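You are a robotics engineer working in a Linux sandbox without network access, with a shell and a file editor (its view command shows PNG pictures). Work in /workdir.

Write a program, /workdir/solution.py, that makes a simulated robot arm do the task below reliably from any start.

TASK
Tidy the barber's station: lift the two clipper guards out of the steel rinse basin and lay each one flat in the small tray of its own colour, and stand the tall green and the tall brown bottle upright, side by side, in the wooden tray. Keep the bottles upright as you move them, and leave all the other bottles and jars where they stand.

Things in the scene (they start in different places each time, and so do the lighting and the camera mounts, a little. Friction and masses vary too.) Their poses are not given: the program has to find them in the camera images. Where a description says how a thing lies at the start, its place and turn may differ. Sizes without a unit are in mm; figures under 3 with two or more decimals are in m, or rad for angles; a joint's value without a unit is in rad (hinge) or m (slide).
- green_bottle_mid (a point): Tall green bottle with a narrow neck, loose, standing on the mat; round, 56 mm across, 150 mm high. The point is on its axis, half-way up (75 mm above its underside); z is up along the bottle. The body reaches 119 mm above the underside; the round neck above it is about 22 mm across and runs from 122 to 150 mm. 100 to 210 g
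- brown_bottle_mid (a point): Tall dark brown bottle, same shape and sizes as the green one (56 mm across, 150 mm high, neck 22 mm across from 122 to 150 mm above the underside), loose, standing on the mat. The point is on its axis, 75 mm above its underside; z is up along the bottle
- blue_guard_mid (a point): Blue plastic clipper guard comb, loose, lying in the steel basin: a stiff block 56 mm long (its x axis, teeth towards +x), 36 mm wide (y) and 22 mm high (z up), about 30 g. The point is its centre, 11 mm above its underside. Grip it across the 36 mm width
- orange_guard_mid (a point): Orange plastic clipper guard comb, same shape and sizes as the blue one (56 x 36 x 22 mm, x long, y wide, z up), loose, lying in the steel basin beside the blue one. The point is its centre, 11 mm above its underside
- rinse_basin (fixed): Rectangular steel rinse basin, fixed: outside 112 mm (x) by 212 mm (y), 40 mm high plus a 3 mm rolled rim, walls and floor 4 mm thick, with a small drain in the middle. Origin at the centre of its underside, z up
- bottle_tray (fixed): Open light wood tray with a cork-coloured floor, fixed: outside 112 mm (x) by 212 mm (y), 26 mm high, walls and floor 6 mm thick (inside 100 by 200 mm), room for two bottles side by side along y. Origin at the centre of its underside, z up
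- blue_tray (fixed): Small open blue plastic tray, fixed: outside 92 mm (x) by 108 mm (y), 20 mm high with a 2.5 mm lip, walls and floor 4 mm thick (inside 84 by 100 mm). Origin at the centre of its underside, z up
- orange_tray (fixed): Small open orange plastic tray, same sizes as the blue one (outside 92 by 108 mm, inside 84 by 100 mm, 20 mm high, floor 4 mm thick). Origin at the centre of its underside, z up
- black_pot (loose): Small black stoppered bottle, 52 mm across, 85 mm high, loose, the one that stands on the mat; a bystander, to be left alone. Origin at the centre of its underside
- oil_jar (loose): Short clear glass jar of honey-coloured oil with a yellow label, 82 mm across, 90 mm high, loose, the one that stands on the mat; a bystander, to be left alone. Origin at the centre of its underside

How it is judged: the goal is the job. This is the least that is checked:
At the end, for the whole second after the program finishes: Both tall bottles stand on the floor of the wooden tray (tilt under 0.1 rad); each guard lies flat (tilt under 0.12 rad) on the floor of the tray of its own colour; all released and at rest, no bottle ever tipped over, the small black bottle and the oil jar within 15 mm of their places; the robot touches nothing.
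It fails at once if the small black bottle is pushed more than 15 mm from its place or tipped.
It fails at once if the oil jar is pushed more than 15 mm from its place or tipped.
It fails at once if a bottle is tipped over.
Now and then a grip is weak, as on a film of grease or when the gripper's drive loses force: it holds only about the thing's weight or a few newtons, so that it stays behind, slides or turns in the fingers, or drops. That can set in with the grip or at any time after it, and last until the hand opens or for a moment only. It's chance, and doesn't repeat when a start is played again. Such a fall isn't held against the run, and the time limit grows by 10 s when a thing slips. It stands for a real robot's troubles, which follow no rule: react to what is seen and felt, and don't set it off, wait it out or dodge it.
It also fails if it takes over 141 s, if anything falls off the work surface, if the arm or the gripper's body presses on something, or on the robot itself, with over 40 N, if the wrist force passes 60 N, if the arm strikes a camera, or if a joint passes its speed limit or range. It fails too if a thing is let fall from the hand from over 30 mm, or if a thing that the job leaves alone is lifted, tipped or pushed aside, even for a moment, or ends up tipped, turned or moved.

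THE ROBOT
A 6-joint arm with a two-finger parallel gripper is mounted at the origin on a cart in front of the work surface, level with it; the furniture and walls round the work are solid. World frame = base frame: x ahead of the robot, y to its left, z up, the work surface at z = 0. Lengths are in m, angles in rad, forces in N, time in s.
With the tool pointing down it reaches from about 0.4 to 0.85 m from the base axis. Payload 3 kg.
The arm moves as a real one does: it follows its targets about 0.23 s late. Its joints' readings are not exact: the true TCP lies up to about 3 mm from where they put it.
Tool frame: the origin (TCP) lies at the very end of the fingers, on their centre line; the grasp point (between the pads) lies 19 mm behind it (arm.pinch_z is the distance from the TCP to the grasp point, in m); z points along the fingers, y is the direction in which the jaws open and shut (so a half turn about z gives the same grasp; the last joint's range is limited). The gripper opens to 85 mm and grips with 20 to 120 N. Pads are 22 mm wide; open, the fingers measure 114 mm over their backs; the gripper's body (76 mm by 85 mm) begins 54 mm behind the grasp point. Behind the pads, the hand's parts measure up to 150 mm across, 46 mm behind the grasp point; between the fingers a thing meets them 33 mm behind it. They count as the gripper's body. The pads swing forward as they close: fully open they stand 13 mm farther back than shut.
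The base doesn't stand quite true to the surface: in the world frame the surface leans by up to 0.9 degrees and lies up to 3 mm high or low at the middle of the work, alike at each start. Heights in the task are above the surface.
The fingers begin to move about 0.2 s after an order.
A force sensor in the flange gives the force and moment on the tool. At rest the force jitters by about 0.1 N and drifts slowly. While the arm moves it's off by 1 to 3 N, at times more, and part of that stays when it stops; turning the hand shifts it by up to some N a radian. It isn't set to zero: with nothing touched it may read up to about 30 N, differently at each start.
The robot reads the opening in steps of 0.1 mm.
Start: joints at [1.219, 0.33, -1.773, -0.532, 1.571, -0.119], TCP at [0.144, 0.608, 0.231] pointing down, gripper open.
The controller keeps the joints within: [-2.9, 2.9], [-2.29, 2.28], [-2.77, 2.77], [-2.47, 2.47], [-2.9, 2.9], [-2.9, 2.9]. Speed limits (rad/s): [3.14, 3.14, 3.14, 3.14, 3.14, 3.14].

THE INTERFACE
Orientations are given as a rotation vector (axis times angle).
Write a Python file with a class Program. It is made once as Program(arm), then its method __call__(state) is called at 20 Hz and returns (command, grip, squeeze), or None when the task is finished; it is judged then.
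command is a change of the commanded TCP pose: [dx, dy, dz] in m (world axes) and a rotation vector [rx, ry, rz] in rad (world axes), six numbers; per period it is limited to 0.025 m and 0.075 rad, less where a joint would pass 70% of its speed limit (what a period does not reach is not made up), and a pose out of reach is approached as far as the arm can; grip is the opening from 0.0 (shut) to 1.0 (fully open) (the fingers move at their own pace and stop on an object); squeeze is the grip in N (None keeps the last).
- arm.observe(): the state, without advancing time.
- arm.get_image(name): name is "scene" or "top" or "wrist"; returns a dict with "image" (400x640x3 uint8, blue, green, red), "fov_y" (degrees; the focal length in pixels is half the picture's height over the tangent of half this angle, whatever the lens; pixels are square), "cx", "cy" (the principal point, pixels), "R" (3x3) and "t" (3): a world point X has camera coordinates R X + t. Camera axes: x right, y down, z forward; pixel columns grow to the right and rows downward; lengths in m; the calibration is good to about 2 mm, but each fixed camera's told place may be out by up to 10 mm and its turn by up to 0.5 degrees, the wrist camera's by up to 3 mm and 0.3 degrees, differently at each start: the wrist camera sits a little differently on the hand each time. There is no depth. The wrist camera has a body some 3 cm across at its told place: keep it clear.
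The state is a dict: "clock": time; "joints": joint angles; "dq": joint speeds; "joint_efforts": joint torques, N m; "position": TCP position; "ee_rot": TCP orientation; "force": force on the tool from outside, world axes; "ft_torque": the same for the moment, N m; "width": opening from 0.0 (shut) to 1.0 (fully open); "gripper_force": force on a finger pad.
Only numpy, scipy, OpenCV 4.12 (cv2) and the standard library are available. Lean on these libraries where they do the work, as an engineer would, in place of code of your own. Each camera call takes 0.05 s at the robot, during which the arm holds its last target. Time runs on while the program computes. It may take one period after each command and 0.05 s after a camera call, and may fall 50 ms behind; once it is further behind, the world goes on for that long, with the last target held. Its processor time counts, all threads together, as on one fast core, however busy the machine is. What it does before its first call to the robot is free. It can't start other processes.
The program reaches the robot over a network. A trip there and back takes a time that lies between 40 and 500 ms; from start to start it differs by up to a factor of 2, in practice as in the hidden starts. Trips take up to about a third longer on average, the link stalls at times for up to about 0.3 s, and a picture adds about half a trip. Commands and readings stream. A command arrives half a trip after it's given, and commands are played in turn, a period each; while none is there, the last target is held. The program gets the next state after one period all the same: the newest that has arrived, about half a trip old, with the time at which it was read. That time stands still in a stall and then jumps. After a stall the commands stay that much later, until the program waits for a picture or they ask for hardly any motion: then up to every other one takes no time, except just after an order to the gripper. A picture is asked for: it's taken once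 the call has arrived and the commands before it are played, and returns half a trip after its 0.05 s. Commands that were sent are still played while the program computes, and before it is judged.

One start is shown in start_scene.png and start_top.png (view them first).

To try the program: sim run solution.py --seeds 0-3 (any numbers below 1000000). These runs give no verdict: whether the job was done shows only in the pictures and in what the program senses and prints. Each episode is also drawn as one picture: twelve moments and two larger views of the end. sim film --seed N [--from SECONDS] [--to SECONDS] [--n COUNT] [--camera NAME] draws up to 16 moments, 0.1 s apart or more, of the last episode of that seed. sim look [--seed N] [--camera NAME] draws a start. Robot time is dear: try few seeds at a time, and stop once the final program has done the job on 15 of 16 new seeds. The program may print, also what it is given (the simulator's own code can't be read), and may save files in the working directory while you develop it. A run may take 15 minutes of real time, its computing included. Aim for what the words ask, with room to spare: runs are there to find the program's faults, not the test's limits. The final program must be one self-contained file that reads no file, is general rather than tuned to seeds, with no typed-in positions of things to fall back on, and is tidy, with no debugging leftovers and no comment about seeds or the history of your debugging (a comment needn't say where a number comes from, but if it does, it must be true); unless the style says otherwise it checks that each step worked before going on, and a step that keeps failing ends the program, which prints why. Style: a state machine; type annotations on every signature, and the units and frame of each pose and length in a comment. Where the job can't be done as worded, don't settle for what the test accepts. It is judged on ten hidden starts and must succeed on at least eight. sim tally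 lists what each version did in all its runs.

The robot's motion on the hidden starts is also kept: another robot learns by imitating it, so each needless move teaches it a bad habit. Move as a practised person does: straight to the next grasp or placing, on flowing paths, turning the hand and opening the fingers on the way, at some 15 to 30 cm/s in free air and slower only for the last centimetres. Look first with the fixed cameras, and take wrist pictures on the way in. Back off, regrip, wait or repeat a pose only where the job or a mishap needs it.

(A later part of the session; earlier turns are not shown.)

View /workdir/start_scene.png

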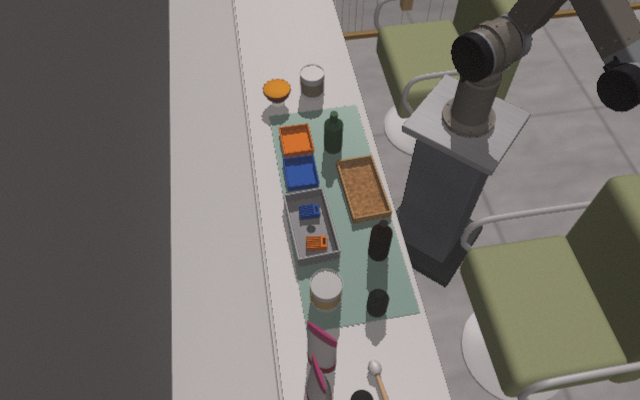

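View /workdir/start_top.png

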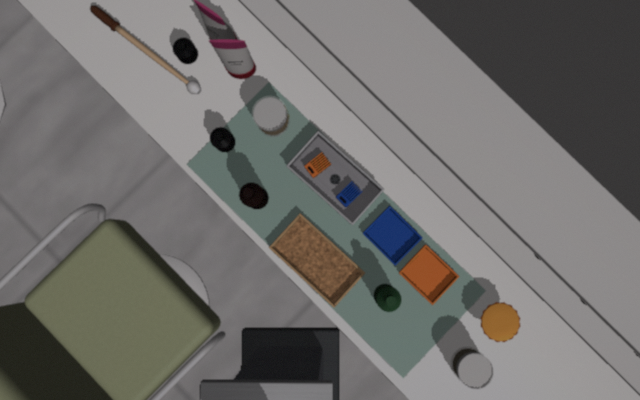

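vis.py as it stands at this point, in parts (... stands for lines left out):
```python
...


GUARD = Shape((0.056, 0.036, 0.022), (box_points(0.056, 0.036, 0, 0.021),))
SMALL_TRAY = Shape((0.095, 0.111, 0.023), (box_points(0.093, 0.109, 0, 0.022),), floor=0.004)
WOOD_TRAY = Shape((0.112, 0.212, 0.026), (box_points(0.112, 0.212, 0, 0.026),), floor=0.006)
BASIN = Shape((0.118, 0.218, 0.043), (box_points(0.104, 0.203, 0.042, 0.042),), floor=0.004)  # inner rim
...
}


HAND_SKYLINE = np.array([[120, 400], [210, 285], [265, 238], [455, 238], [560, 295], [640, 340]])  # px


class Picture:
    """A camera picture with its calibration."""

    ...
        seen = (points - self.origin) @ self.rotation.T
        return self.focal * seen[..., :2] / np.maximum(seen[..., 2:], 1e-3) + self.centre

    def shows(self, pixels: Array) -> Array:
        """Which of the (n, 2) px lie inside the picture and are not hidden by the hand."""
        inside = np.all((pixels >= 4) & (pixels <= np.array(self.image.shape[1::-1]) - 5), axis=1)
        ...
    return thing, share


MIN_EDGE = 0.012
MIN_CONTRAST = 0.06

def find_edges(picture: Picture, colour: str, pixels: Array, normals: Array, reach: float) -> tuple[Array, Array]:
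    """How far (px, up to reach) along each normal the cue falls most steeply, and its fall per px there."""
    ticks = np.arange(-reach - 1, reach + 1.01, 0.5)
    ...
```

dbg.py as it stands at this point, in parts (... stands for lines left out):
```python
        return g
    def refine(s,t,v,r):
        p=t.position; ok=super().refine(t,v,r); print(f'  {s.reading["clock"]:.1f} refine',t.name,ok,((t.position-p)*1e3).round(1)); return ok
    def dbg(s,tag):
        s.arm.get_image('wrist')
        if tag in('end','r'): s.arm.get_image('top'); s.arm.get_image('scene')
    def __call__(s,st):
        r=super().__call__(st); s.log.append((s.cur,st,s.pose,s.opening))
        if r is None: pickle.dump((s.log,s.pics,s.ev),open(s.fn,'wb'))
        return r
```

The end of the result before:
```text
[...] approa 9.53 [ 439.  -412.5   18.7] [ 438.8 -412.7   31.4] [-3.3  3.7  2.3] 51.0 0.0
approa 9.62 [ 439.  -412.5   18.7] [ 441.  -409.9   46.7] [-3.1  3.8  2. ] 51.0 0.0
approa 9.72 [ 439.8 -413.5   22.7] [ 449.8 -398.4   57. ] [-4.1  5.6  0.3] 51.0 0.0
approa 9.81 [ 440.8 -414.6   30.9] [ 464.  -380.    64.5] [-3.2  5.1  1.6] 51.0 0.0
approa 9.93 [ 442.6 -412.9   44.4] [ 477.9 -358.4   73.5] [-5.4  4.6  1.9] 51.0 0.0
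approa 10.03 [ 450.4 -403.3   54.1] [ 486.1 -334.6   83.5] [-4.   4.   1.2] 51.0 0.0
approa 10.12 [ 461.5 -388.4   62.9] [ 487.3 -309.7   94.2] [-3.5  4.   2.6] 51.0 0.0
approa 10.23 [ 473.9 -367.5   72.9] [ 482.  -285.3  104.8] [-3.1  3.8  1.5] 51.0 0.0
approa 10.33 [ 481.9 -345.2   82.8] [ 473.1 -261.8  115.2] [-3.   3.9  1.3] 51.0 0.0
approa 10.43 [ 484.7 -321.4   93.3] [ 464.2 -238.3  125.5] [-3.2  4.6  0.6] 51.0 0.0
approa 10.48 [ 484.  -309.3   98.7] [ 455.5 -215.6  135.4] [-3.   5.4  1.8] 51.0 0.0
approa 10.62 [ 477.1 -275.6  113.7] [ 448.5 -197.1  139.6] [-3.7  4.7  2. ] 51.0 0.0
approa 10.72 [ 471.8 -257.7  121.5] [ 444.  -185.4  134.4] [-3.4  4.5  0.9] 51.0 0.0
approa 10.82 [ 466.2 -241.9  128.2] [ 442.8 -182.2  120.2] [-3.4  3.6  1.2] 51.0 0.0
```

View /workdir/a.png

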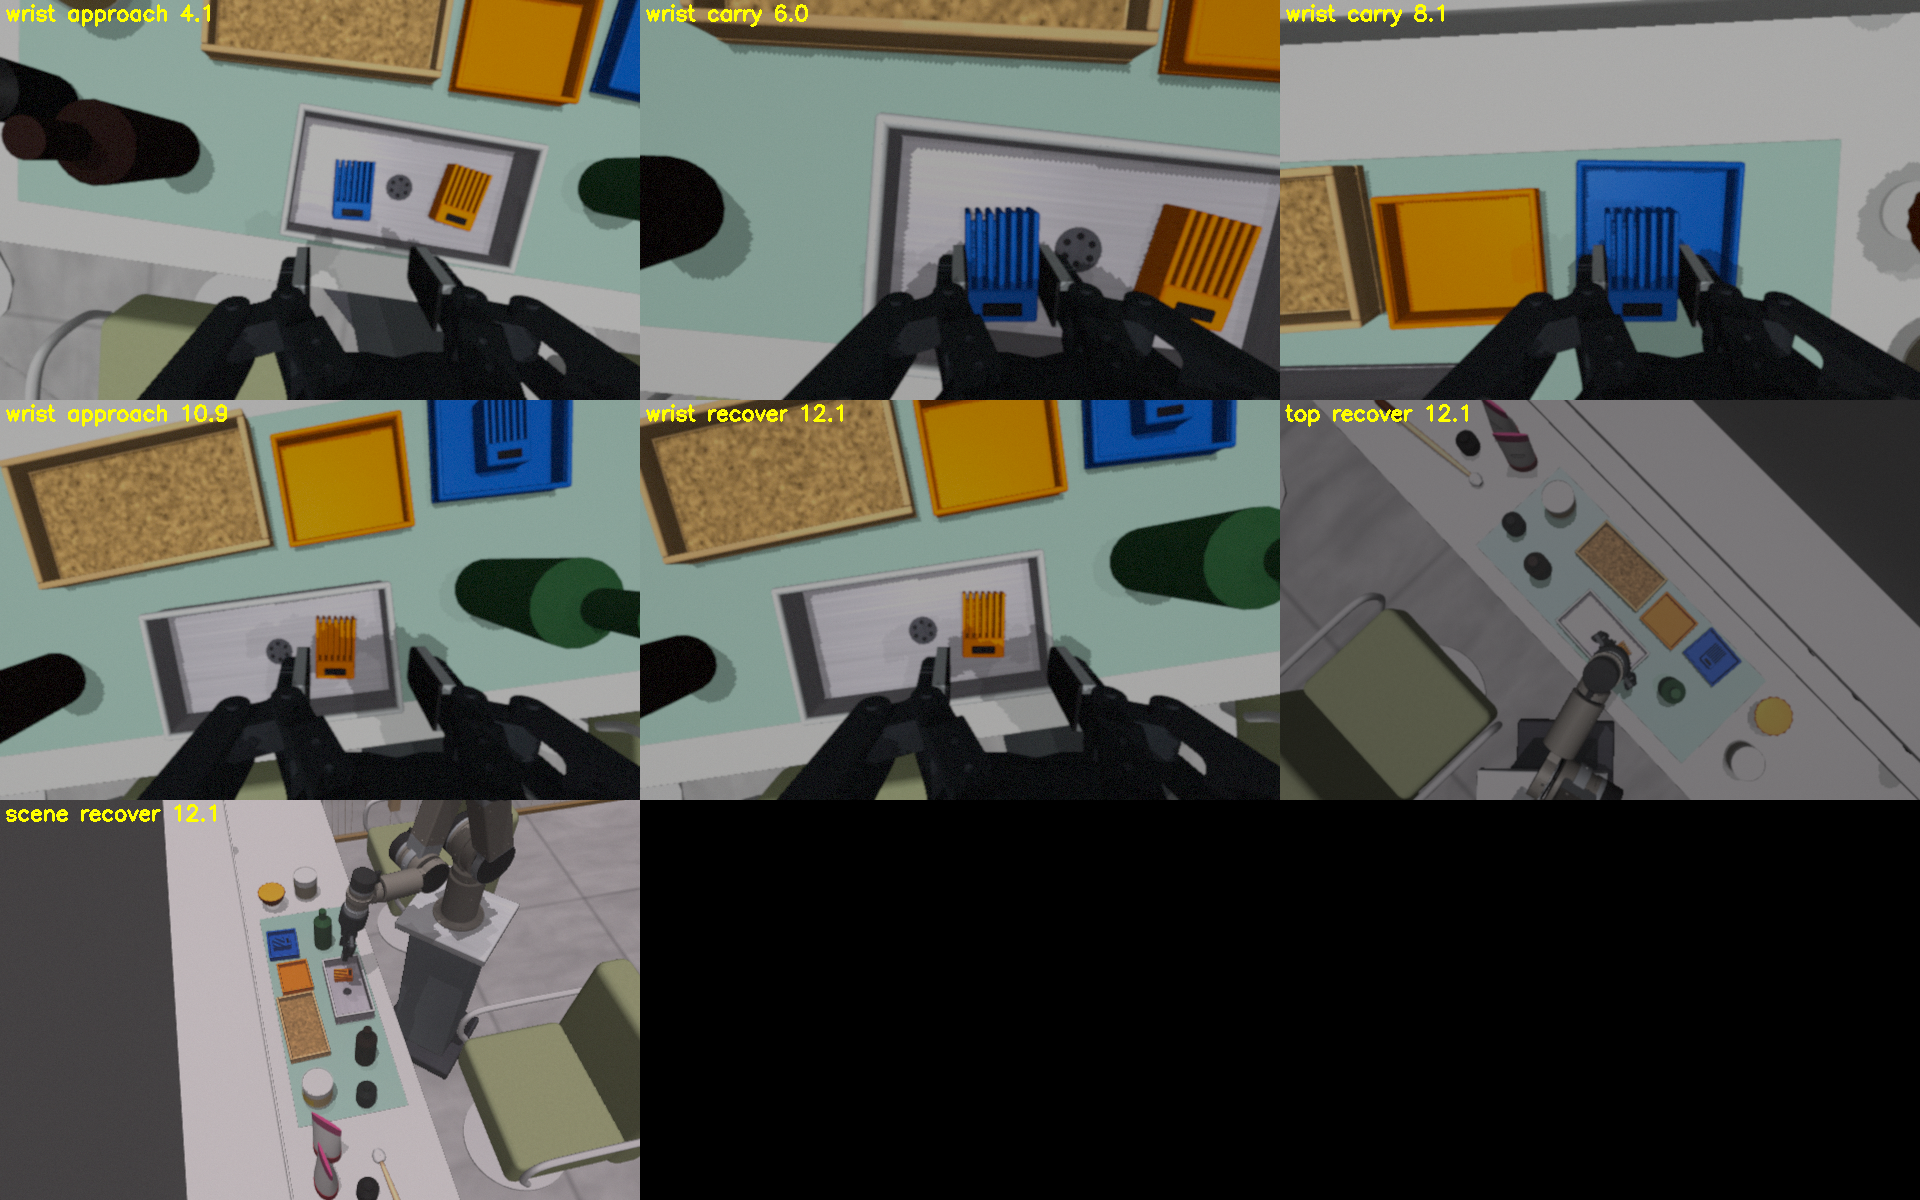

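```bash
cd /workdir; cat > t7.py <<'E'
import u,cv2,numpy as np,pickle
ims=[u.load(k)['wrist']['image'] for k in range(16)]
g=[np.log(cv2.GaussianBlur(i.astype('f4').mean(2),(0,0),.8)+20) for i in ims]
T=cv2.resize(g[0][248:300,438:515],None,fx=4,fy=4)
for a in g:
    r=cv2.matchTemplate(cv2.resize(a[233:315,423:530],None,fx=4,fy=4),T,cv2.TM_CCOEFF_NORMED); print((np.array(cv2.minMaxLoc(r)[3])-60)/4*.58,end=' ')
log,pics,ev=pickle.load(open('d/r0.pk','rb'))
cv2.imwrite('a.png',np.vstack([cv2.resize((pics[i][2]['image'][190:370,240:500]/255)**.6*255,None,fx=5,fy=5,interpolation=cv2.INTER_CUBIC) for i in (2,4)]))
from scipy.spatial.transform import Rotation as R
d=u.load(0);w=d['wrist'];Rt=R.from_rotvec(d['st']['ee_rot']).as_matrix();print(Rt.T@(-w['R'].T@w['t']-d['st']['position']),w['R']@Rt)
for y in (-.0255,.0255):
  for x in (-.011,.011):
    for z in (0,-.004,-.04): print(x,y,z,u.proj(w,Rt@np.array([x,y,z])+d['st']['position']).round(1))
E
python3 t7.py
```

View /workdir/a.png

```text
[0. 0.] [-3.19   1.305] [0.435 1.74 ] [-1.015  2.32 ] [-1.885 -2.61 ] [-0.145 -3.335] [1.45 0.58] [-1.305  0.145] [-1.74  1.45] [1.16 0.  ] [-4.06  1.16] [-0.725  2.175] [ 0.145 -0.435] [1.74  0.435] [0.   1.16] [-3.045  0.145] [ 0.0795293  -0.02106671 -0.14345262] [[-4.16612609e-04  9.99999114e-01 -1.26407755e-03]
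 [-9.53258092e-01 -7.79088971e-04 -3.02156257e-01]
 [-3.02156974e-01  1.07911005e-03  9.53257572e-01]]
-0.011 -0.0255 0 [307.8 277.1]
-0.011 -0.0255 -0.004 [307.6 281.2]
-0.011 -0.0255 -0.04 [305.4 328.6]
0.011 -0.0255 0 [307.4 241.3]
0.011 -0.0255 -0.004 [307.2 244.6]
0.011 -0.0255 -0.04 [304.8 284.1]
-0.011 0.0255 0 [399. 277.]
-0.011 0.0255 -0.004 [401.  281.1]
-0.011 0.0255 -0.04 [424.2 328.4]
0.011 0.0255 0 [402.5 241.2]
0.011 0.0255 -0.004 [404.6 244.5]
0.011 0.0255 -0.04 [430.2 284. ]
[ WARN:0@1.214] global loadsave.cpp:1063 imwrite_ Unsupported depth image for selected encoder is fallbacked to CV_8U.
```

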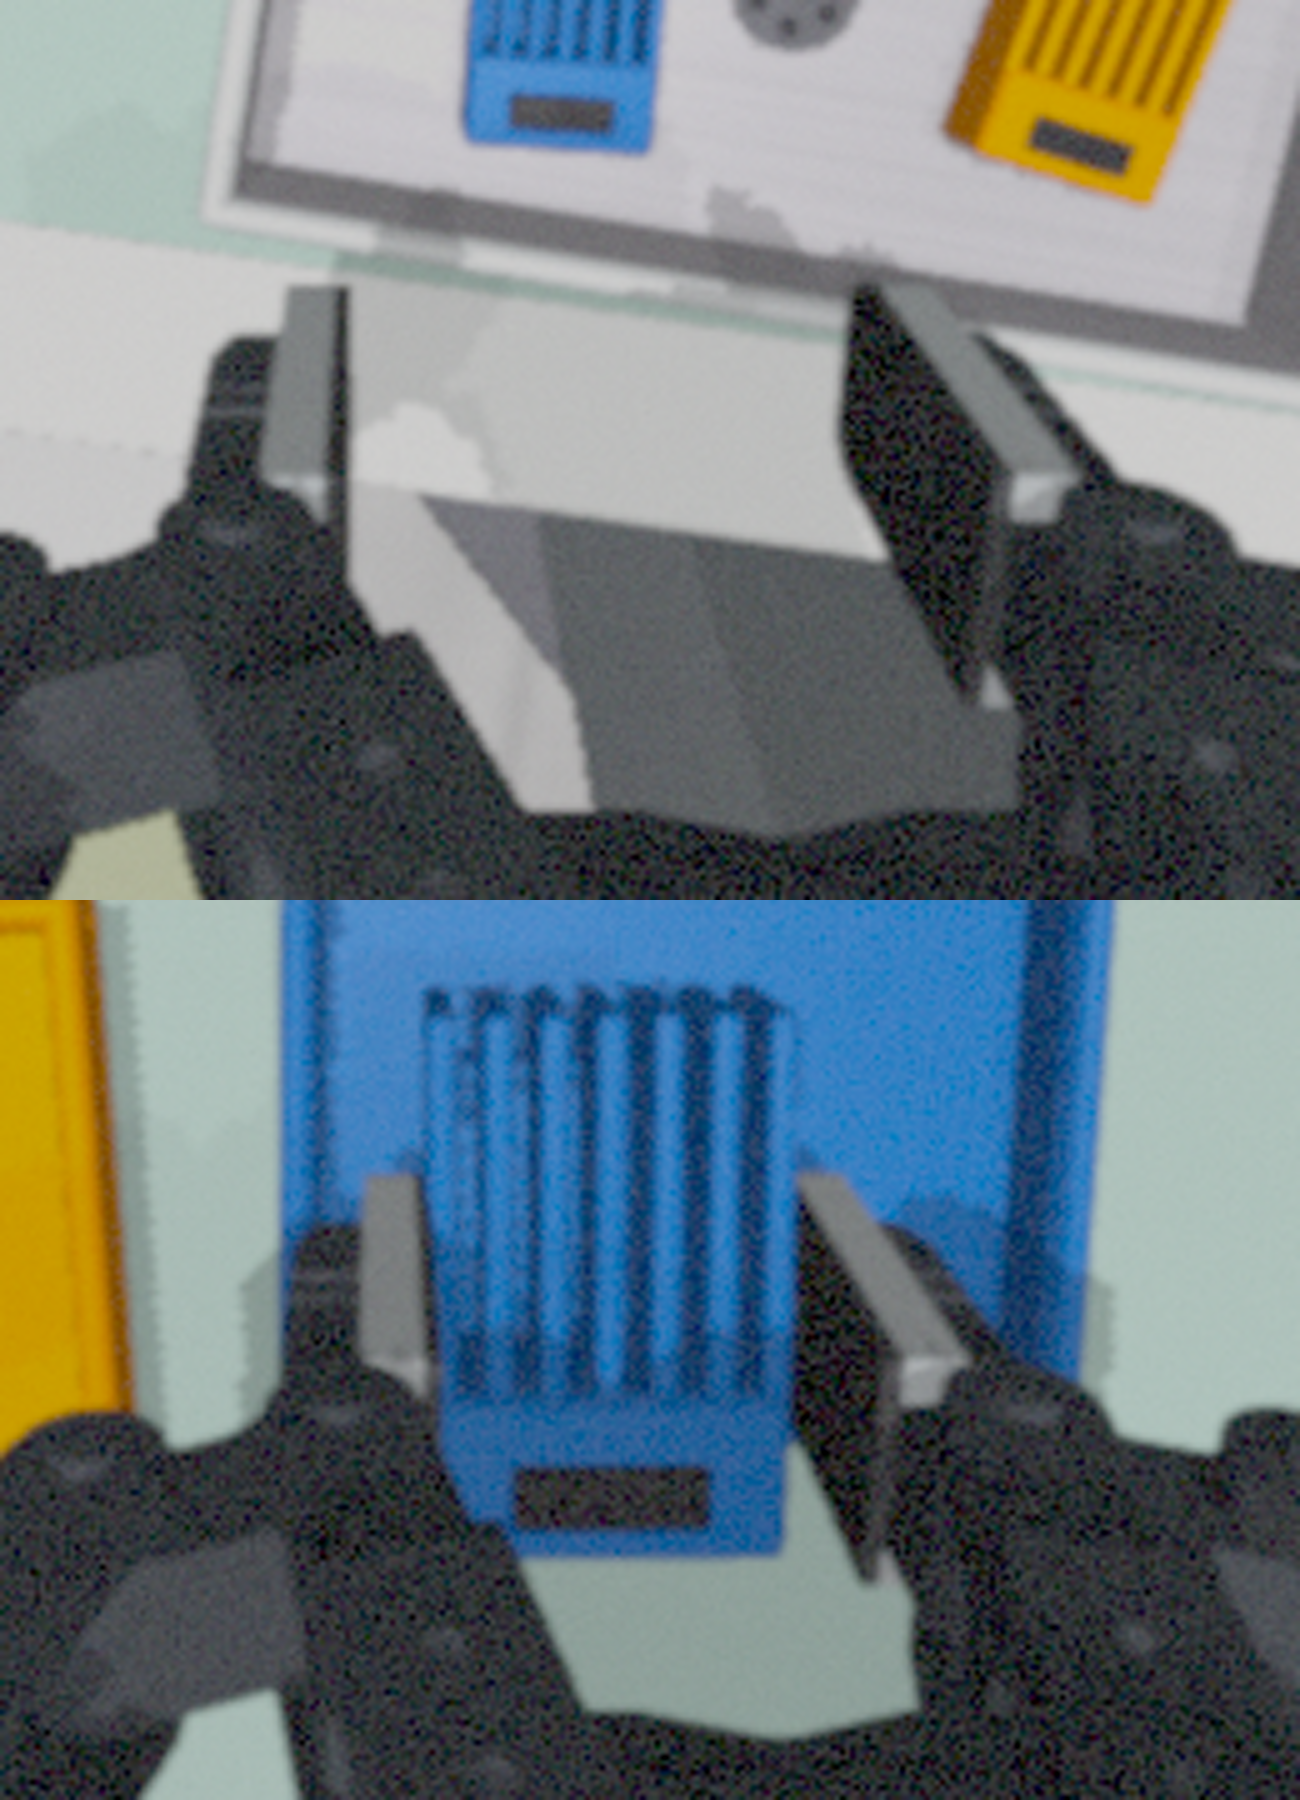

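```bash
cd /workdir; python3 - <<'E'
s=open('vis.py').read()
a=s.index("HAND_SKYLINE = "); b=s.index("class Picture:")
s=s[:a]+'''MIN_CONTRAST = 0.06  # of a cue, between a thing and what is round it
MIN_EDGE = 0.012     # fall of a cue per px at an edge

# The hand in the wrist picture at its usual opening, with the camera at its told place.
HAND_SKYLINE = np.array([[120, 400], [210, 290], [270, 245], [285, 240], [313, 240], [317, 300], [345, 342],
                         [430, 342], [401, 280], [402, 240], [455, 245], [560, 300], [640, 340]])[[
                             0, 1, 2, 3, 4, 5, 6, 7, 9, 10, 11, 12]]  # px
PAD_COLUMNS = (306, 405)    # px, the pads' inner edges
PAD_ROWS = slice(254, 274)  # px, where those edges show
PAD_DEPTH = 0.163           # m, of the pads in front of the camera


'''+s[b:]
s=s.replace('''[[120, 400], [210, 290], [270, 245], [285, 240], [313, 240], [317, 300], [345, 342],
                         [430, 342], [401, 280], [402, 240], [455, 245], [560, 300], [640, 340]])[[
                             0, 1, 2, 3, 4, 5, 6, 7, 9, 10, 11, 12]]  # px''','''[[120, 400], [210, 290], [275, 240], [313, 240], [316, 300], [345, 342],
                         [396, 342], [398, 240], [440, 240], [560, 300], [640, 340]])  # px, its upper edge''')
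s=s.replace("\nMIN_EDGE = 0.012\nMIN_CONTRAST = 0.06\n","")
s=s.replace('''    def shows(self''','''    def centre_on_pads(self) -> None:
        """Correct the wrist camera's sideways mounting error by where the pads appear."""
        profile = self.cue("dark")[PAD_ROWS].mean(axis=0)
        slope = cv2.GaussianBlur(np.gradient(profile)[None], (0, 0), 1.0)[0]
        shifts = np.arange(-8, 9)  # px
        shift = shifts[np.argmax(slope[PAD_COLUMNS[1] + shifts] - slope[PAD_COLUMNS[0] + shifts])]
        self.origin = self.origin - self.rotation[0] * shift * PAD_DEPTH / self.focal

    def shows(self''')
s=s.replace("SMALL_TRAY = ","LABEL = Shape((0.007, 0.021, 0.0), (box_points(0.007, 0.021, 0, 0),))  # the black mark on a guard's top\nLABEL_PLACE = np.array([-0.0215, 0, 0.022])  # m, the guard's own frame\nSMALL_TRAY = ",1)
s+='''

def find_guard_by_label(picture: Picture, guard: Thing, radius: float, yaws: Array) -> tuple[Thing, float]:
    """A face-up guard within radius (m), found by its label so that it also shows in a tray of its own colour."""
    start = Thing("label", LABEL, "dark", guard.position + LABEL_PLACE * [0, 0, 1])
    label, contrast = find_rectangle(picture, start, radius - LABEL_PLACE[0], yaws, 0.001)
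    options = []
    for yaw in (label.yaw, label.yaw + np.pi):  # the teeth are on the side that is striped
        position = replace(label, yaw=yaw).to_world(-LABEL_PLACE)
        teeth = picture.plan_view("dark", label.position + 0.03 * heading(yaw), yaw, 27, 0.001)
        stripes = np.median(np.abs(np.diff(teeth.mean(axis=1))))
        options.append((stripes, replace(guard, position=position, yaw=yaw)))
    return max(options, key=lambda option: option[0])[1], contrast
'''
open('vis.py','w').write(s)

s=open('prog.py').read()
a=s.index("FULL_OPENING = "); 
head=s[:a]
open('prog.py','w').write(head+'''FULL_OPENING = 0.085   # m
OPENING = 0.051        # m, the usual opening: room round a guard, and the fingers' backs fit the basin
PLAY = 0.0075          # m, between each open pad and a guard
FINGER = 0.0145        # m, thickness of a finger
SQUEEZE = 22.0         # N
TRAVEL_SPEED = 0.28    # m/s
CARRY_SPEED = 0.22     # m/s
NEAR_SPEED = 0.15      # m/s, going down between things
FINE_SPEED = 0.05      # m/s, for the last centimetres
SET_DOWN_GAP = 0.0005  # m, under a thing as the fingers open
BUMP_FORCE = 7.0       # N, a sudden change of this size is a contact
GUARD_LEAN = 0.17      # rad, keeps the wrist camera off the wall
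WALL_TURN = 1.0        # rad from outward, does the same for the upright hand
SLOT_OFFSET = 0.044    # m, of each bottle from the middle of the wooden tray
SEARCH_HEIGHT = 0.20   # m, of the TCP above the surface when looking for a lost thing
MAX_MISHAPS = 4        # per thing


@dataclass(frozen=True)
class Grasp:
    width: float    # m, between the pads when they hold the thing
    opening: float  # m, between the pads on the way in and out
    height: float   # m, of the TCP above the thing's underside
    look: float     # m, of the TCP above the grasp pose for the picture on the way in
    hover: float    # m, above the grasp pose, from where the hand goes straight down


SIDE_GRASP = Grasp(GUARD.size[1], OPENING, height=0.006, look=0.105, hover=0.055)
END_GRASP = replace(SIDE_GRASP, width=GUARD.size[0], opening=GUARD.size[0] + 2 * PLAY)
NECK_GRASP = Grasp(0.022, OPENING, height=0.126, look=0.055, hover=0.035)


def plan_guard_grasp(guard: Thing, station: Station) -> tuple[Array, Grasp]:
    """The hand pose and grasp that leave the fingers most room beside the guard and the fixtures' walls.

    The grasp is across the guard's width, unless it has fallen with a side against a wall.
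    """
    shifts = np.linspace(-0.005, 0.005, 11)  # m, along the jaws
    options = []
    for grasp, turn, slide, penalty in ((SIDE_GRASP, 0.0, 0.0, 0.0), (SIDE_GRASP, 0.0, 0.014, 0.003),
                                        (SIDE_GRASP, 0.0, -0.014, 0.003), (END_GRASP, np.pi / 2, 0.0, 0.004)):
        yaw = station.outward + wrap(guard.yaw + turn - station.outward, np.pi)
        ahead, left = heading(yaw), heading(yaw + np.pi / 2)
        centres = guard.position + slide * ahead + shifts[:, None] * left
        fingers = np.array([x * ahead + side * (grasp.opening / 2 + y) * left for side in (-1, 1)
                            for x in (-0.011, 0, 0.011) for y in (0, FINGER / 2, FINGER)])
        to_walls = np.min([np.abs(fixture.distance(centres[:, None] + fingers) + 0.004) - 0.004
                           for fixture in station.fixtures], axis=(0, 2))
        room = np.minimum(to_walls, PLAY - np.abs(shifts))
        best = int(room.argmax())
        pose = hand_pose(centres[best] + [0, 0, grasp.height], yaw, GUARD_LEAN)
        options.append((room[best] - penalty, pose, grasp))
    return max(options, key=lambda option: option[0])[1:]


def plan_bottle_grasp(bottle: Thing, station: Station) -> tuple[Array, Grasp]:
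    """The hand pose and grasp for a bottle's neck; the hand keeps this heading until it lets go."""
    depth = max(thing.position @ heading(station.outward) for thing in (bottle, station.wood_tray))
    turn = WALL_TURN if depth > np.mean(station.rows()) else 0.0
    return hand_pose(bottle.position + [0, 0, NECK_GRASP.height], station.outward + turn, 0.0), NECK_GRASP


@dataclass(eq=False)
class Job:
    thing: Thing
    tray: Thing
    slot: Array          # m, the tray's own frame: where the thing's underside goes
    plan: Callable[[Thing, Station], tuple[Array, Grasp]]
    sighted: bool = False  # whether the wrist camera has already fixed the thing's pose
    mishaps: int = 0

    def accepts(self, thing: Thing) -> bool:
        """Whether the thing, at this pose, is where it belongs."""
        if thing.shape is BOTTLE:
            return bool(np.linalg.norm((self.tray.to_own(thing.position) - self.slot)[:2]) < 0.015)
        return bool(self.tray.distance(thing.to_world(thing.shape.parts[0])).max() < -0.003)


class State(Enum):
    SURVEY = auto()
    APPROACH = auto()
    REACH = auto()
    GRIP = auto()
    REGRIP = auto()
    CARRY = auto()
    SET_DOWN = auto()
    RELEASE = auto()
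    RECOVER = auto()
    WITHDRAW = auto()
    DONE = auto()


class Mishap(Exception):
    """Something went wrong that another try, starting in the given state, may mend."""

    def __init__(self, reason: str, remedy: State = State.RECOVER) -> None:
        super().__init__(reason)
        self.remedy = remedy


Motion = Generator[Array, None, None]  # yields a hand pose each period
Step = Generator[Array, None, State]   # likewise, and returns the state to go to


class Program:
    """A state machine: each state is the method of its name, which yields the hand pose for each period."""

    def __init__(self, arm: Any) -> None:
        self.arm = arm
        self.reading: dict[str, Any] = arm.observe()
        self.rotation = Rotation.from_rotvec(self.reading["ee_rot"])  # commanded, tool to world frame
        x_axis = self.rotation.apply([1, 0, 0])
        self.pose = hand_pose(self.reading["position"], np.arctan2(x_axis[1], x_axis[0]), 0.0)  # commanded
        self.opening = FULL_OPENING  # m, commanded
        self.forces: deque[Array] = deque(maxlen=12)  # N, world axes, the latest readings
        self.station: Station
        self.jobs: list[Job] = []
        self.grasp = SIDE_GRASP
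        self.holding = False
        self.view: Picture | None = None  # the latest wrist picture on the way in
        self.steps = self.run()

    def __call__(self, state: dict[str, Any]) -> tuple[Array, float, float] | None:
        self.reading = state
        self.forces.append(np.asarray(state["force"]))
        pose = next(self.steps, None)
        if pose is None:
            return None
        rotation = hand_rotation(pose)
        command = np.concatenate([pose[:3] - self.pose[:3], (rotation * self.rotation.inv()).as_rotvec()])
        self.pose, self.rotation = pose, rotation
        return command, self.opening / FULL_OPENING, SQUEEZE

    def run(self) -> Motion:
        state = State.SURVEY
        while state is not State.DONE:
            try:
                state = yield from getattr(self, state.name.lower())()
            except Mishap as mishap:
                print(f"{self.reading['clock']:.1f} s, {state.name}, {self.job.thing.name}: {mishap}")
                self.job.mishaps += 1
                if self.job.mishaps > MAX_MISHAPS:
                    print(f"Stopped: the {self.job.thing.name} keeps going wrong")
                    return
                state = mishap.remedy
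            except StepFailed as failure:
                print(f"Stopped in {state.name}: {failure}")
                return
        print("Both guards and both bottles are in their trays.")

    @property
    def job(self) -> Job:
        return self.jobs[0]

    def next_job(self) -> State:
        self.jobs.pop(0)
        return State.APPROACH if self.jobs else State.WITHDRAW

    # -------------------------------------------------------------- senses

    @property
    def width(self) -> float:
        """The measured opening (m)."""
        return self.reading["width"] * FULL_OPENING

    def arrived(self, tolerance: float) -> bool:
        """Whether the TCP is within tolerance (m) of where it is commanded to be."""
        return bool(np.linalg.norm(self.reading["position"] - self.pose[:3]) < tolerance)

    def bumped(self) -> bool:
        """Whether the wrist force has just jumped; its slow drift does not count."""
        earlier = np.median(list(self.forces)[:6], axis=0)
        return bool(np.linalg.norm(self.forces[-1] - earlier) > BUMP_FORCE)

    def check_hold(self) -> None:
        if self.holding and self.width < self.grasp.width - 0.006:
            raise Mishap("it slipped out of the fingers")

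    def look(self) -> Picture:
        """A wrist picture; the hand must be at its usual opening."""
        view = Picture(self.arm.get_image("wrist"), on_wrist=True)
        view.centre_on_pads()
        return view

    def refine(self, thing: Thing, view: Picture, radius: float) -> bool:
        """Update a thing's pose, up to radius (m) off, from a wrist picture; False if it does not show there."""
        if view.shows(view.project(thing.to_world(outline(view, thing)[0]))).mean() < 0.6:
            return False
        rough, _ = match_outline(view, thing, radius, 0.003)
        fitted, share = fit_outline(view, rough, 0.006)
        if share < 0.5:
            return False
        thing.position, thing.yaw = fitted.position, fitted.yaw
        return True

    def sight(self, thing: Thing, view: Picture, radius: float) -> Thing | None:
        """The thing, the right way up, within radius (m) of where it was thought to be, if it shows there."""
        if thing.shape is BOTTLE:
            others = [other for other in self.station.bottles + self.station.bystanders
                      if other is not self.job.thing]
            rough, contrast = match_outline(view, thing, radius, 0.003, lambda places: np.min(
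                [other.distance(places) for other in others], axis=0) > 0.015)
            found, share = fit_outline(view, replace(rough, position=self.station.resting_place(rough.position)), 0.008)
            return found if contrast > MIN_CONTRAST / 2 and share > 0.5 else None
        yaws = np.radians(np.arange(0, 180, 7.5)) if radius > 0.02 else thing.yaw + np.radians([-7, 0, 7])
        found, contrast = find_guard_by_label(view, thing, radius, yaws)
        return found if contrast > MIN_CONTRAST else None

    # -------------------------------------------------------------- moves

    def follow(self, poses: Array) -> Motion:
        for pose in poses:
            self.check_hold()
            if self.bumped():
                raise Mishap("the hand bumped into something")
            yield pose

    def wait_until(self, done: Callable[[], bool], patience: float) -> Generator[Array, None, bool]:
        """Hold the pose until done, for patience (s) at most; returns whether it was done."""
        for _ in range(round(patience / PERIOD)):
            if done():
                return True
            yield self.pose
        return done()

    def open_fingers(self) -> Motion:
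        self.holding, self.opening = False, self.grasp.opening
        if not (yield from self.wait_until(lambda: self.width > self.grasp.width + 0.003, 2.0)):
            raise StepFailed("the fingers do not open")
        self.forces.extend([self.forces[-1]] * len(self.forces))  # letting go may have eased a contact

    def crossing(self, end: Array, speed: float) -> list[Waypoint]:
        """Waypoints up from here, across whatever is in the way, and to above the hand pose end."""
        thing = self.job.thing
        parts, obstacles, margin, blend = HAND_PARTS, self.station.things, 0.018, 0.045
        if self.holding:
            radius = np.linalg.norm(thing.shape.parts[0][:, :2], axis=1).max()
            parts = np.vstack([parts, [0, 0, self.grasp.height, radius]])
            obstacles = [other for other in obstacles if other is not thing]
            # The load clears everything even if it slides to the very ends of the fingers.
            margin, blend = thing.shape.size[2] - self.grasp.height, 0.028
        start = raised(self.pose, 0.035 if self.pose[2] < 0.17 else 0.0)
        corners = route(start, end, parts, obstacles, margin, self.station)
        rise = corners[0][2] - self.pose[2]
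        return ([Waypoint(corners[0], speed, min(blend, 0.5 * rise))] * bool(rise > 0.002)
                + [Waypoint(via, speed, 0.06) for via in corners[1:-1]] + [Waypoint(corners[-1], speed, blend)])

    def descent(self, goal: Array) -> list[Waypoint]:
        """Waypoints for going straight down to the hand pose goal."""
        return [Waypoint(raised(goal, 0.012), NEAR_SPEED), Waypoint(goal, FINE_SPEED)]

    # -------------------------------------------------------------- states

    def survey(self) -> Step:
        """Look with the fixed cameras and order the jobs, guards first: the arm's wrist sweeps low to reach them."""
        top, scene = (Picture(self.arm.get_image(name)) for name in ("top", "scene"))
        self.station = station = survey(top, scene)
        guards = [Job(guard, tray, np.zeros(3), plan_guard_grasp)
                  for guard, tray in zip(station.guards, station.small_trays)]
        guards.sort(key=lambda job: np.linalg.norm(job.thing.position - self.pose[:3]))
        tray = station.wood_tray
        in_line = sorted(station.bottles, key=lambda bottle: tray.to_own(bottle.position)[1])
        bottles = [Job(bottle, tray, np.array([0, side * SLOT_OFFSET, 0]), plan_bottle_grasp)
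                   for side, bottle in zip((-1, 1), in_line)]
        bottles.sort(key=lambda job: np.linalg.norm(job.thing.position - guards[-1].tray.position))
        self.jobs = guards + bottles
        yield self.pose
        return State.APPROACH

    def approach(self) -> Step:
        """Go to above the thing and, unless it is known already, fix its pose by a wrist picture on the way down."""
        job = self.job
        goal, grasp = job.plan(job.thing, self.station)
        self.opening = OPENING
        last = raised(goal, grasp.hover + 0.005 if job.sighted else grasp.look)
        waypoints = self.crossing(raised(last, 0.03), TRAVEL_SPEED) + [Waypoint(last, NEAR_SPEED)]
        yield from self.follow(timed_path(self.pose, waypoints, end_speed=NEAR_SPEED))
        if job.sighted:
            return State.REACH
        first, expected = self.view is None, job.thing.position
        self.view = self.look()
        if not self.refine(job.thing, self.view, 0.03 if first else 0.012):
            raise Mishap("it is not where it was expected")
        if first:  # the fixed cameras' error is much the same for everything
            for thing in self.station.things:
                if thing is not job.thing:
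                    thing.position = thing.position + job.thing.position - expected
        return State.REACH

    def reach(self) -> Step:
        """Lower the open fingers round the thing."""
        goal, self.grasp = self.job.plan(self.job.thing, self.station)
        self.opening = self.grasp.opening
        waypoints = [Waypoint(raised(goal, self.grasp.hover), NEAR_SPEED, 0.02), *self.descent(goal)]
        yield from self.follow(timed_path(self.pose, waypoints, start_speed=NEAR_SPEED))
        yield from self.wait_until(lambda: self.arrived(0.007) or self.bumped(), 1.5)
        if self.bumped() or not self.arrived(0.007):
            raise Mishap("the fingers did not get down round it")
        return State.GRIP

    def grip(self) -> Step:
        """Close the fingers and check the hold; meanwhile get more out of the last picture."""
        self.opening = 0.0
        yield self.pose
        view, later = self.view, self.jobs[1:2]
        if view is not None and not self.job.sighted:
            self.refine(self.job.tray, view, 0.009)
            yield self.pose
            for job in later:
                job.sighted = job.thing.shape is GUARD and self.refine(job.thing, view, 0.009)
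        self.job.sighted = True

        def on_it() -> bool:
            return abs(self.width - self.grasp.width) < 0.004

        firm = yield from self.wait_until(lambda: on_it() and self.reading["gripper_force"] > 0.6 * SQUEEZE, 0.9)
        if not on_it():
            raise Mishap(f"the fingers closed to {1000 * self.width:.0f} mm")
        if not firm:
            raise Mishap(f"the grip is weak ({self.reading['gripper_force']:.0f} N)", State.REGRIP)
        self.holding = True
        self.forces.extend([self.forces[-1]] * len(self.forces))  # the closing fingers may have pushed on it
        return State.CARRY

    def regrip(self) -> Step:
        """Open the fingers where they are, for a fresh grip."""
        yield from self.open_fingers()
        return State.GRIP

    def place_pose(self) -> Array:
        """The hand pose in which the held thing is at its place in the tray."""
        job = self.job
        place = on_surface(job.tray.to_world(job.slot), job.tray.shape.floor + self.grasp.height + SET_DOWN_GAP)
        turn = 0.0 if job.thing.shape.is_round else wrap(job.tray.yaw - self.pose[3], np.pi)
        return hand_pose(place, self.pose[3] + turn, self.pose[4])

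    def carry(self) -> Step:
        """Lift the thing just clear of what is in the way and bring it over its place."""
        goal = self.place_pose()
        waypoints = self.crossing(raised(goal, 0.035), CARRY_SPEED) + [Waypoint(raised(goal, 0.016), NEAR_SPEED)]
        yield from self.follow(timed_path(self.pose, waypoints, end_speed=FINE_SPEED))
        return State.SET_DOWN

    def set_down(self) -> Step:
        """Lower the thing to the tray's floor. One that has slid down in the fingers touches sooner."""
        for pose in timed_path(self.pose, [Waypoint(self.place_pose(), FINE_SPEED)], start_speed=FINE_SPEED):
            self.check_hold()
            if self.bumped():
                break
            yield pose
        yield from self.wait_until(lambda: self.arrived(0.004) or self.bumped(), 1.5)
        self.check_hold()
        if self.bumped():
            self.opening = self.grasp.opening
            yield raised(self.pose, max(self.reading["position"][2] - self.pose[2], 0.0))
        return State.RELEASE

    def release(self) -> Step:
        """Let go, and see that the thing is in its tray."""
        job = self.job
        yield from self.open_fingers()
        job.thing.position = self.station.resting_place(self.pose[:3])
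        job.thing.yaw = self.pose[3] + np.pi / 2 * (self.grasp is END_GRASP)
        seen = self.sight(job.thing, Picture(self.arm.get_image("wrist"), on_wrist=True), 0.018)
        if seen is None or not job.accepts(seen):
            raise Mishap("it is not seen in its place")
        return self.next_job()

    def recover(self) -> Step:
        """Rise, look down on where the thing was last, and find it again."""
        job, station = self.job, self.station
        if self.holding:
            job.thing.position = station.resting_place(self.reading["position"])
        if self.bumped():  # take back the motion that is still pressing
            yield np.concatenate([self.pose[:3] + np.clip(self.reading["position"] - self.pose[:3], -0.014, 0.014),
                                  self.pose[3:]])
        self.holding, self.opening, job.sighted = False, OPENING, False
        yaw = station.outward + np.clip(wrap(self.pose[3] - station.outward), -WALL_TURN, WALL_TURN)
        lookout = hand_pose(on_surface(job.thing.position - 0.03 * heading(yaw), SEARCH_HEIGHT), yaw, self.pose[4])
        up = raised(self.pose, max(lookout[2] - self.pose[2], 0.0))
        yield from timed_path(self.pose, [Waypoint(up, TRAVEL_SPEED, 0.02), Waypoint(lookout, TRAVEL_SPEED)])
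        yield from self.wait_until(lambda: self.arrived(0.01), 1.0)
        self.view = self.look()
        found = self.sight(job.thing, self.view, 0.1)
        if found is None:
            raise Mishap("it is not to be seen the right way up")
        job.thing.position, job.thing.yaw = station.resting_place(found.position), found.yaw
        if job.accepts(job.thing):
            return self.next_job()
        self.refine(job.thing, self.view, 0.006)
        job.sighted = True
        self.forces.extend([self.forces[-1]] * len(self.forces))
        return State.APPROACH

    def withdraw(self) -> Step:
        """Lift the hand clear of the last bottle."""
        clear = raised(self.pose, max(on_surface(self.pose, SEARCH_HEIGHT)[2] - self.pose[2], 0.001))
        yield from timed_path(self.pose, [Waypoint(clear, NEAR_SPEED)])
        if not (yield from self.wait_until(lambda: self.arrived(0.01), 1.5)):
            raise StepFailed("the hand does not come clear")
        return State.DONE
''')
s=open('dbg.py').read()
s=s.replace("    def dbg(s,tag):","""    def sight(s,t,v,r):
        f=super().sight(t,v,r); print(f'  {s.reading["clock"]:.1f} sight',t.name,f and (((f.position-t.position)*1e3).round(1),round(wrap(f.yaw-t.yaw),2))); return f
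    def dbg(s,tag):""").replace("if r is None: pickle","if r is None: s.dbg('end')\n        if r is None or len(s.log)%100==0: pickle")
open('dbg.py','w').write(s)
E
sh mk.sh; sim run run.py --seeds 6; python3 show.py 1
```

View /workdir/a.png

```text
seed 6: ran (52.83 s, 0.09 s of it while the program computed)
  peaks (forces smoothed over 0.04 s; joint_speed as a share of its limit): {'wrist_N': 8.81, 'joint_speed': 0.41}
  printed:
    d/r1.pk
      4.1 refine blue guard True [-0.3  0.9  0. ]
      5.6 refine blue tray False [0. 0. 0.]
      5.6 refine orange guard True [-1.3 -0.6  0. ]
    6.1 s, CARRY, blue guard: the hand bumped into something
      7.6 sight blue guard (array([-67. , -78.5,  -0. ]), np.float64(2.93))
      7.6 refine blue guard False [0. 0. 0.]
    10.1 s, CARRY, blue guard: the hand bumped into something
      11.6 sight blue guard (array([ 0.3, -0.4,  0. ]), 0.0)
      11.6 refine blue guard False [0. 0. 0.]
      16.9 sight blue guard (array([-1.2, -1.7, -0. ]), np.float64(0.0))
    20.5 s, GRIP, orange guard: the fingers closed to 0 mm
      22.0 sight orange guard (array([68.5, 78.6,  0. ]), np.float64(-2.85))
      22.0 refine orange guard False [0. 0. 0.]
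    24.4 s, CARRY, orange guard: the hand bumped into something
      25.9 sight orange guard (array([ 1.2, -0.9,  0. ]), 0.0)
      25.9 refine orange guard False [0. 0. 0.]
    28.2 s, CARRY, orange guard: the hand bumped into something
      29.7 sight orange guard (array([ 0.4, -0.3,  0. ]), 0.0)
      29.7 refine orange guard False [0. 0. 0.]
      34.5 sight orange guard (array([-1. , -1.8,  0. ]), np.float64(0.0))
      36.4 refine bottle True [-2.6  4.8  0. ]
      37.6 refine wooden tray False [0. 0. 0.]
    38.7 s, CARRY, bottle: it slipped out of the fingers
      39.7 sight bottle (array([-8.8,  4.3,  0. ]), np.float64(0.0))
      39.7 refine bottle True [-0.  0.  0.]
      44.5 sight bottle (array([ 2.4, -2.2,  0. ]), np.float64(0.0))
      46.1 refine bottle True [-4.  -0.6  0. ]
      47.0 refine wooden tray True [ 2.8 -0.3  0. ]
      50.1 sight bottle (array([ 1.7, -3.5,  0. ]), np.float64(0.0))
    Both guards and both bottles are in their trays.
seed 6 drawn, picture: /workdir/pics/film_21_6.png
1 run
[('survey', 0.0), ('approach', 0.4), ('reach', 4.1), ('grip', 5.5), ('carry', 5.9), ('recover', 6.1), ('approach', 7.6), ('reach', 8.7), ('grip', 9.5), ('carry', 9.9), ('recover', 10.1), ('approach', 11.6), ('reach', 12.6), ('grip', 13.5), ('carry', 14.0), ('set_down', 15.8), ('release', 16.6), ('approach', 16.9), ('reach', 18.7), ('grip', 19.5), ('recover', 20.5), ('approach', 22.0), ('reach', 23.1), ('grip', 23.9), ('carry', 24.3), ('recover', 24.4), ('approach', 25.9), ('reach', 26.8), ('grip', 27.7), ('carry', 28.1), ('recover', 28.2), ('approach', 29.7), ('reach', 30.7), ('grip', 31.6), ('carry', 32.0), ('set_down', 33.5), ('release', 34.2), ('approach', 34.5), ('reach', 36.4), ('grip', 37.6), ('carry', 38.1), ('recover', 38.7), ('approach', 39.7), ('reach', 40.2), ('grip', 41.0), ('carry', 41.5), ('set_down', 43.4), ('release', 44.2), ('approach', 44.5), ('reach', 46.1), ('grip', 47.0), ('carry', 47.5), ('set_down', 48.9), ('release', 49.8), ('withdraw',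 50.1)]
```

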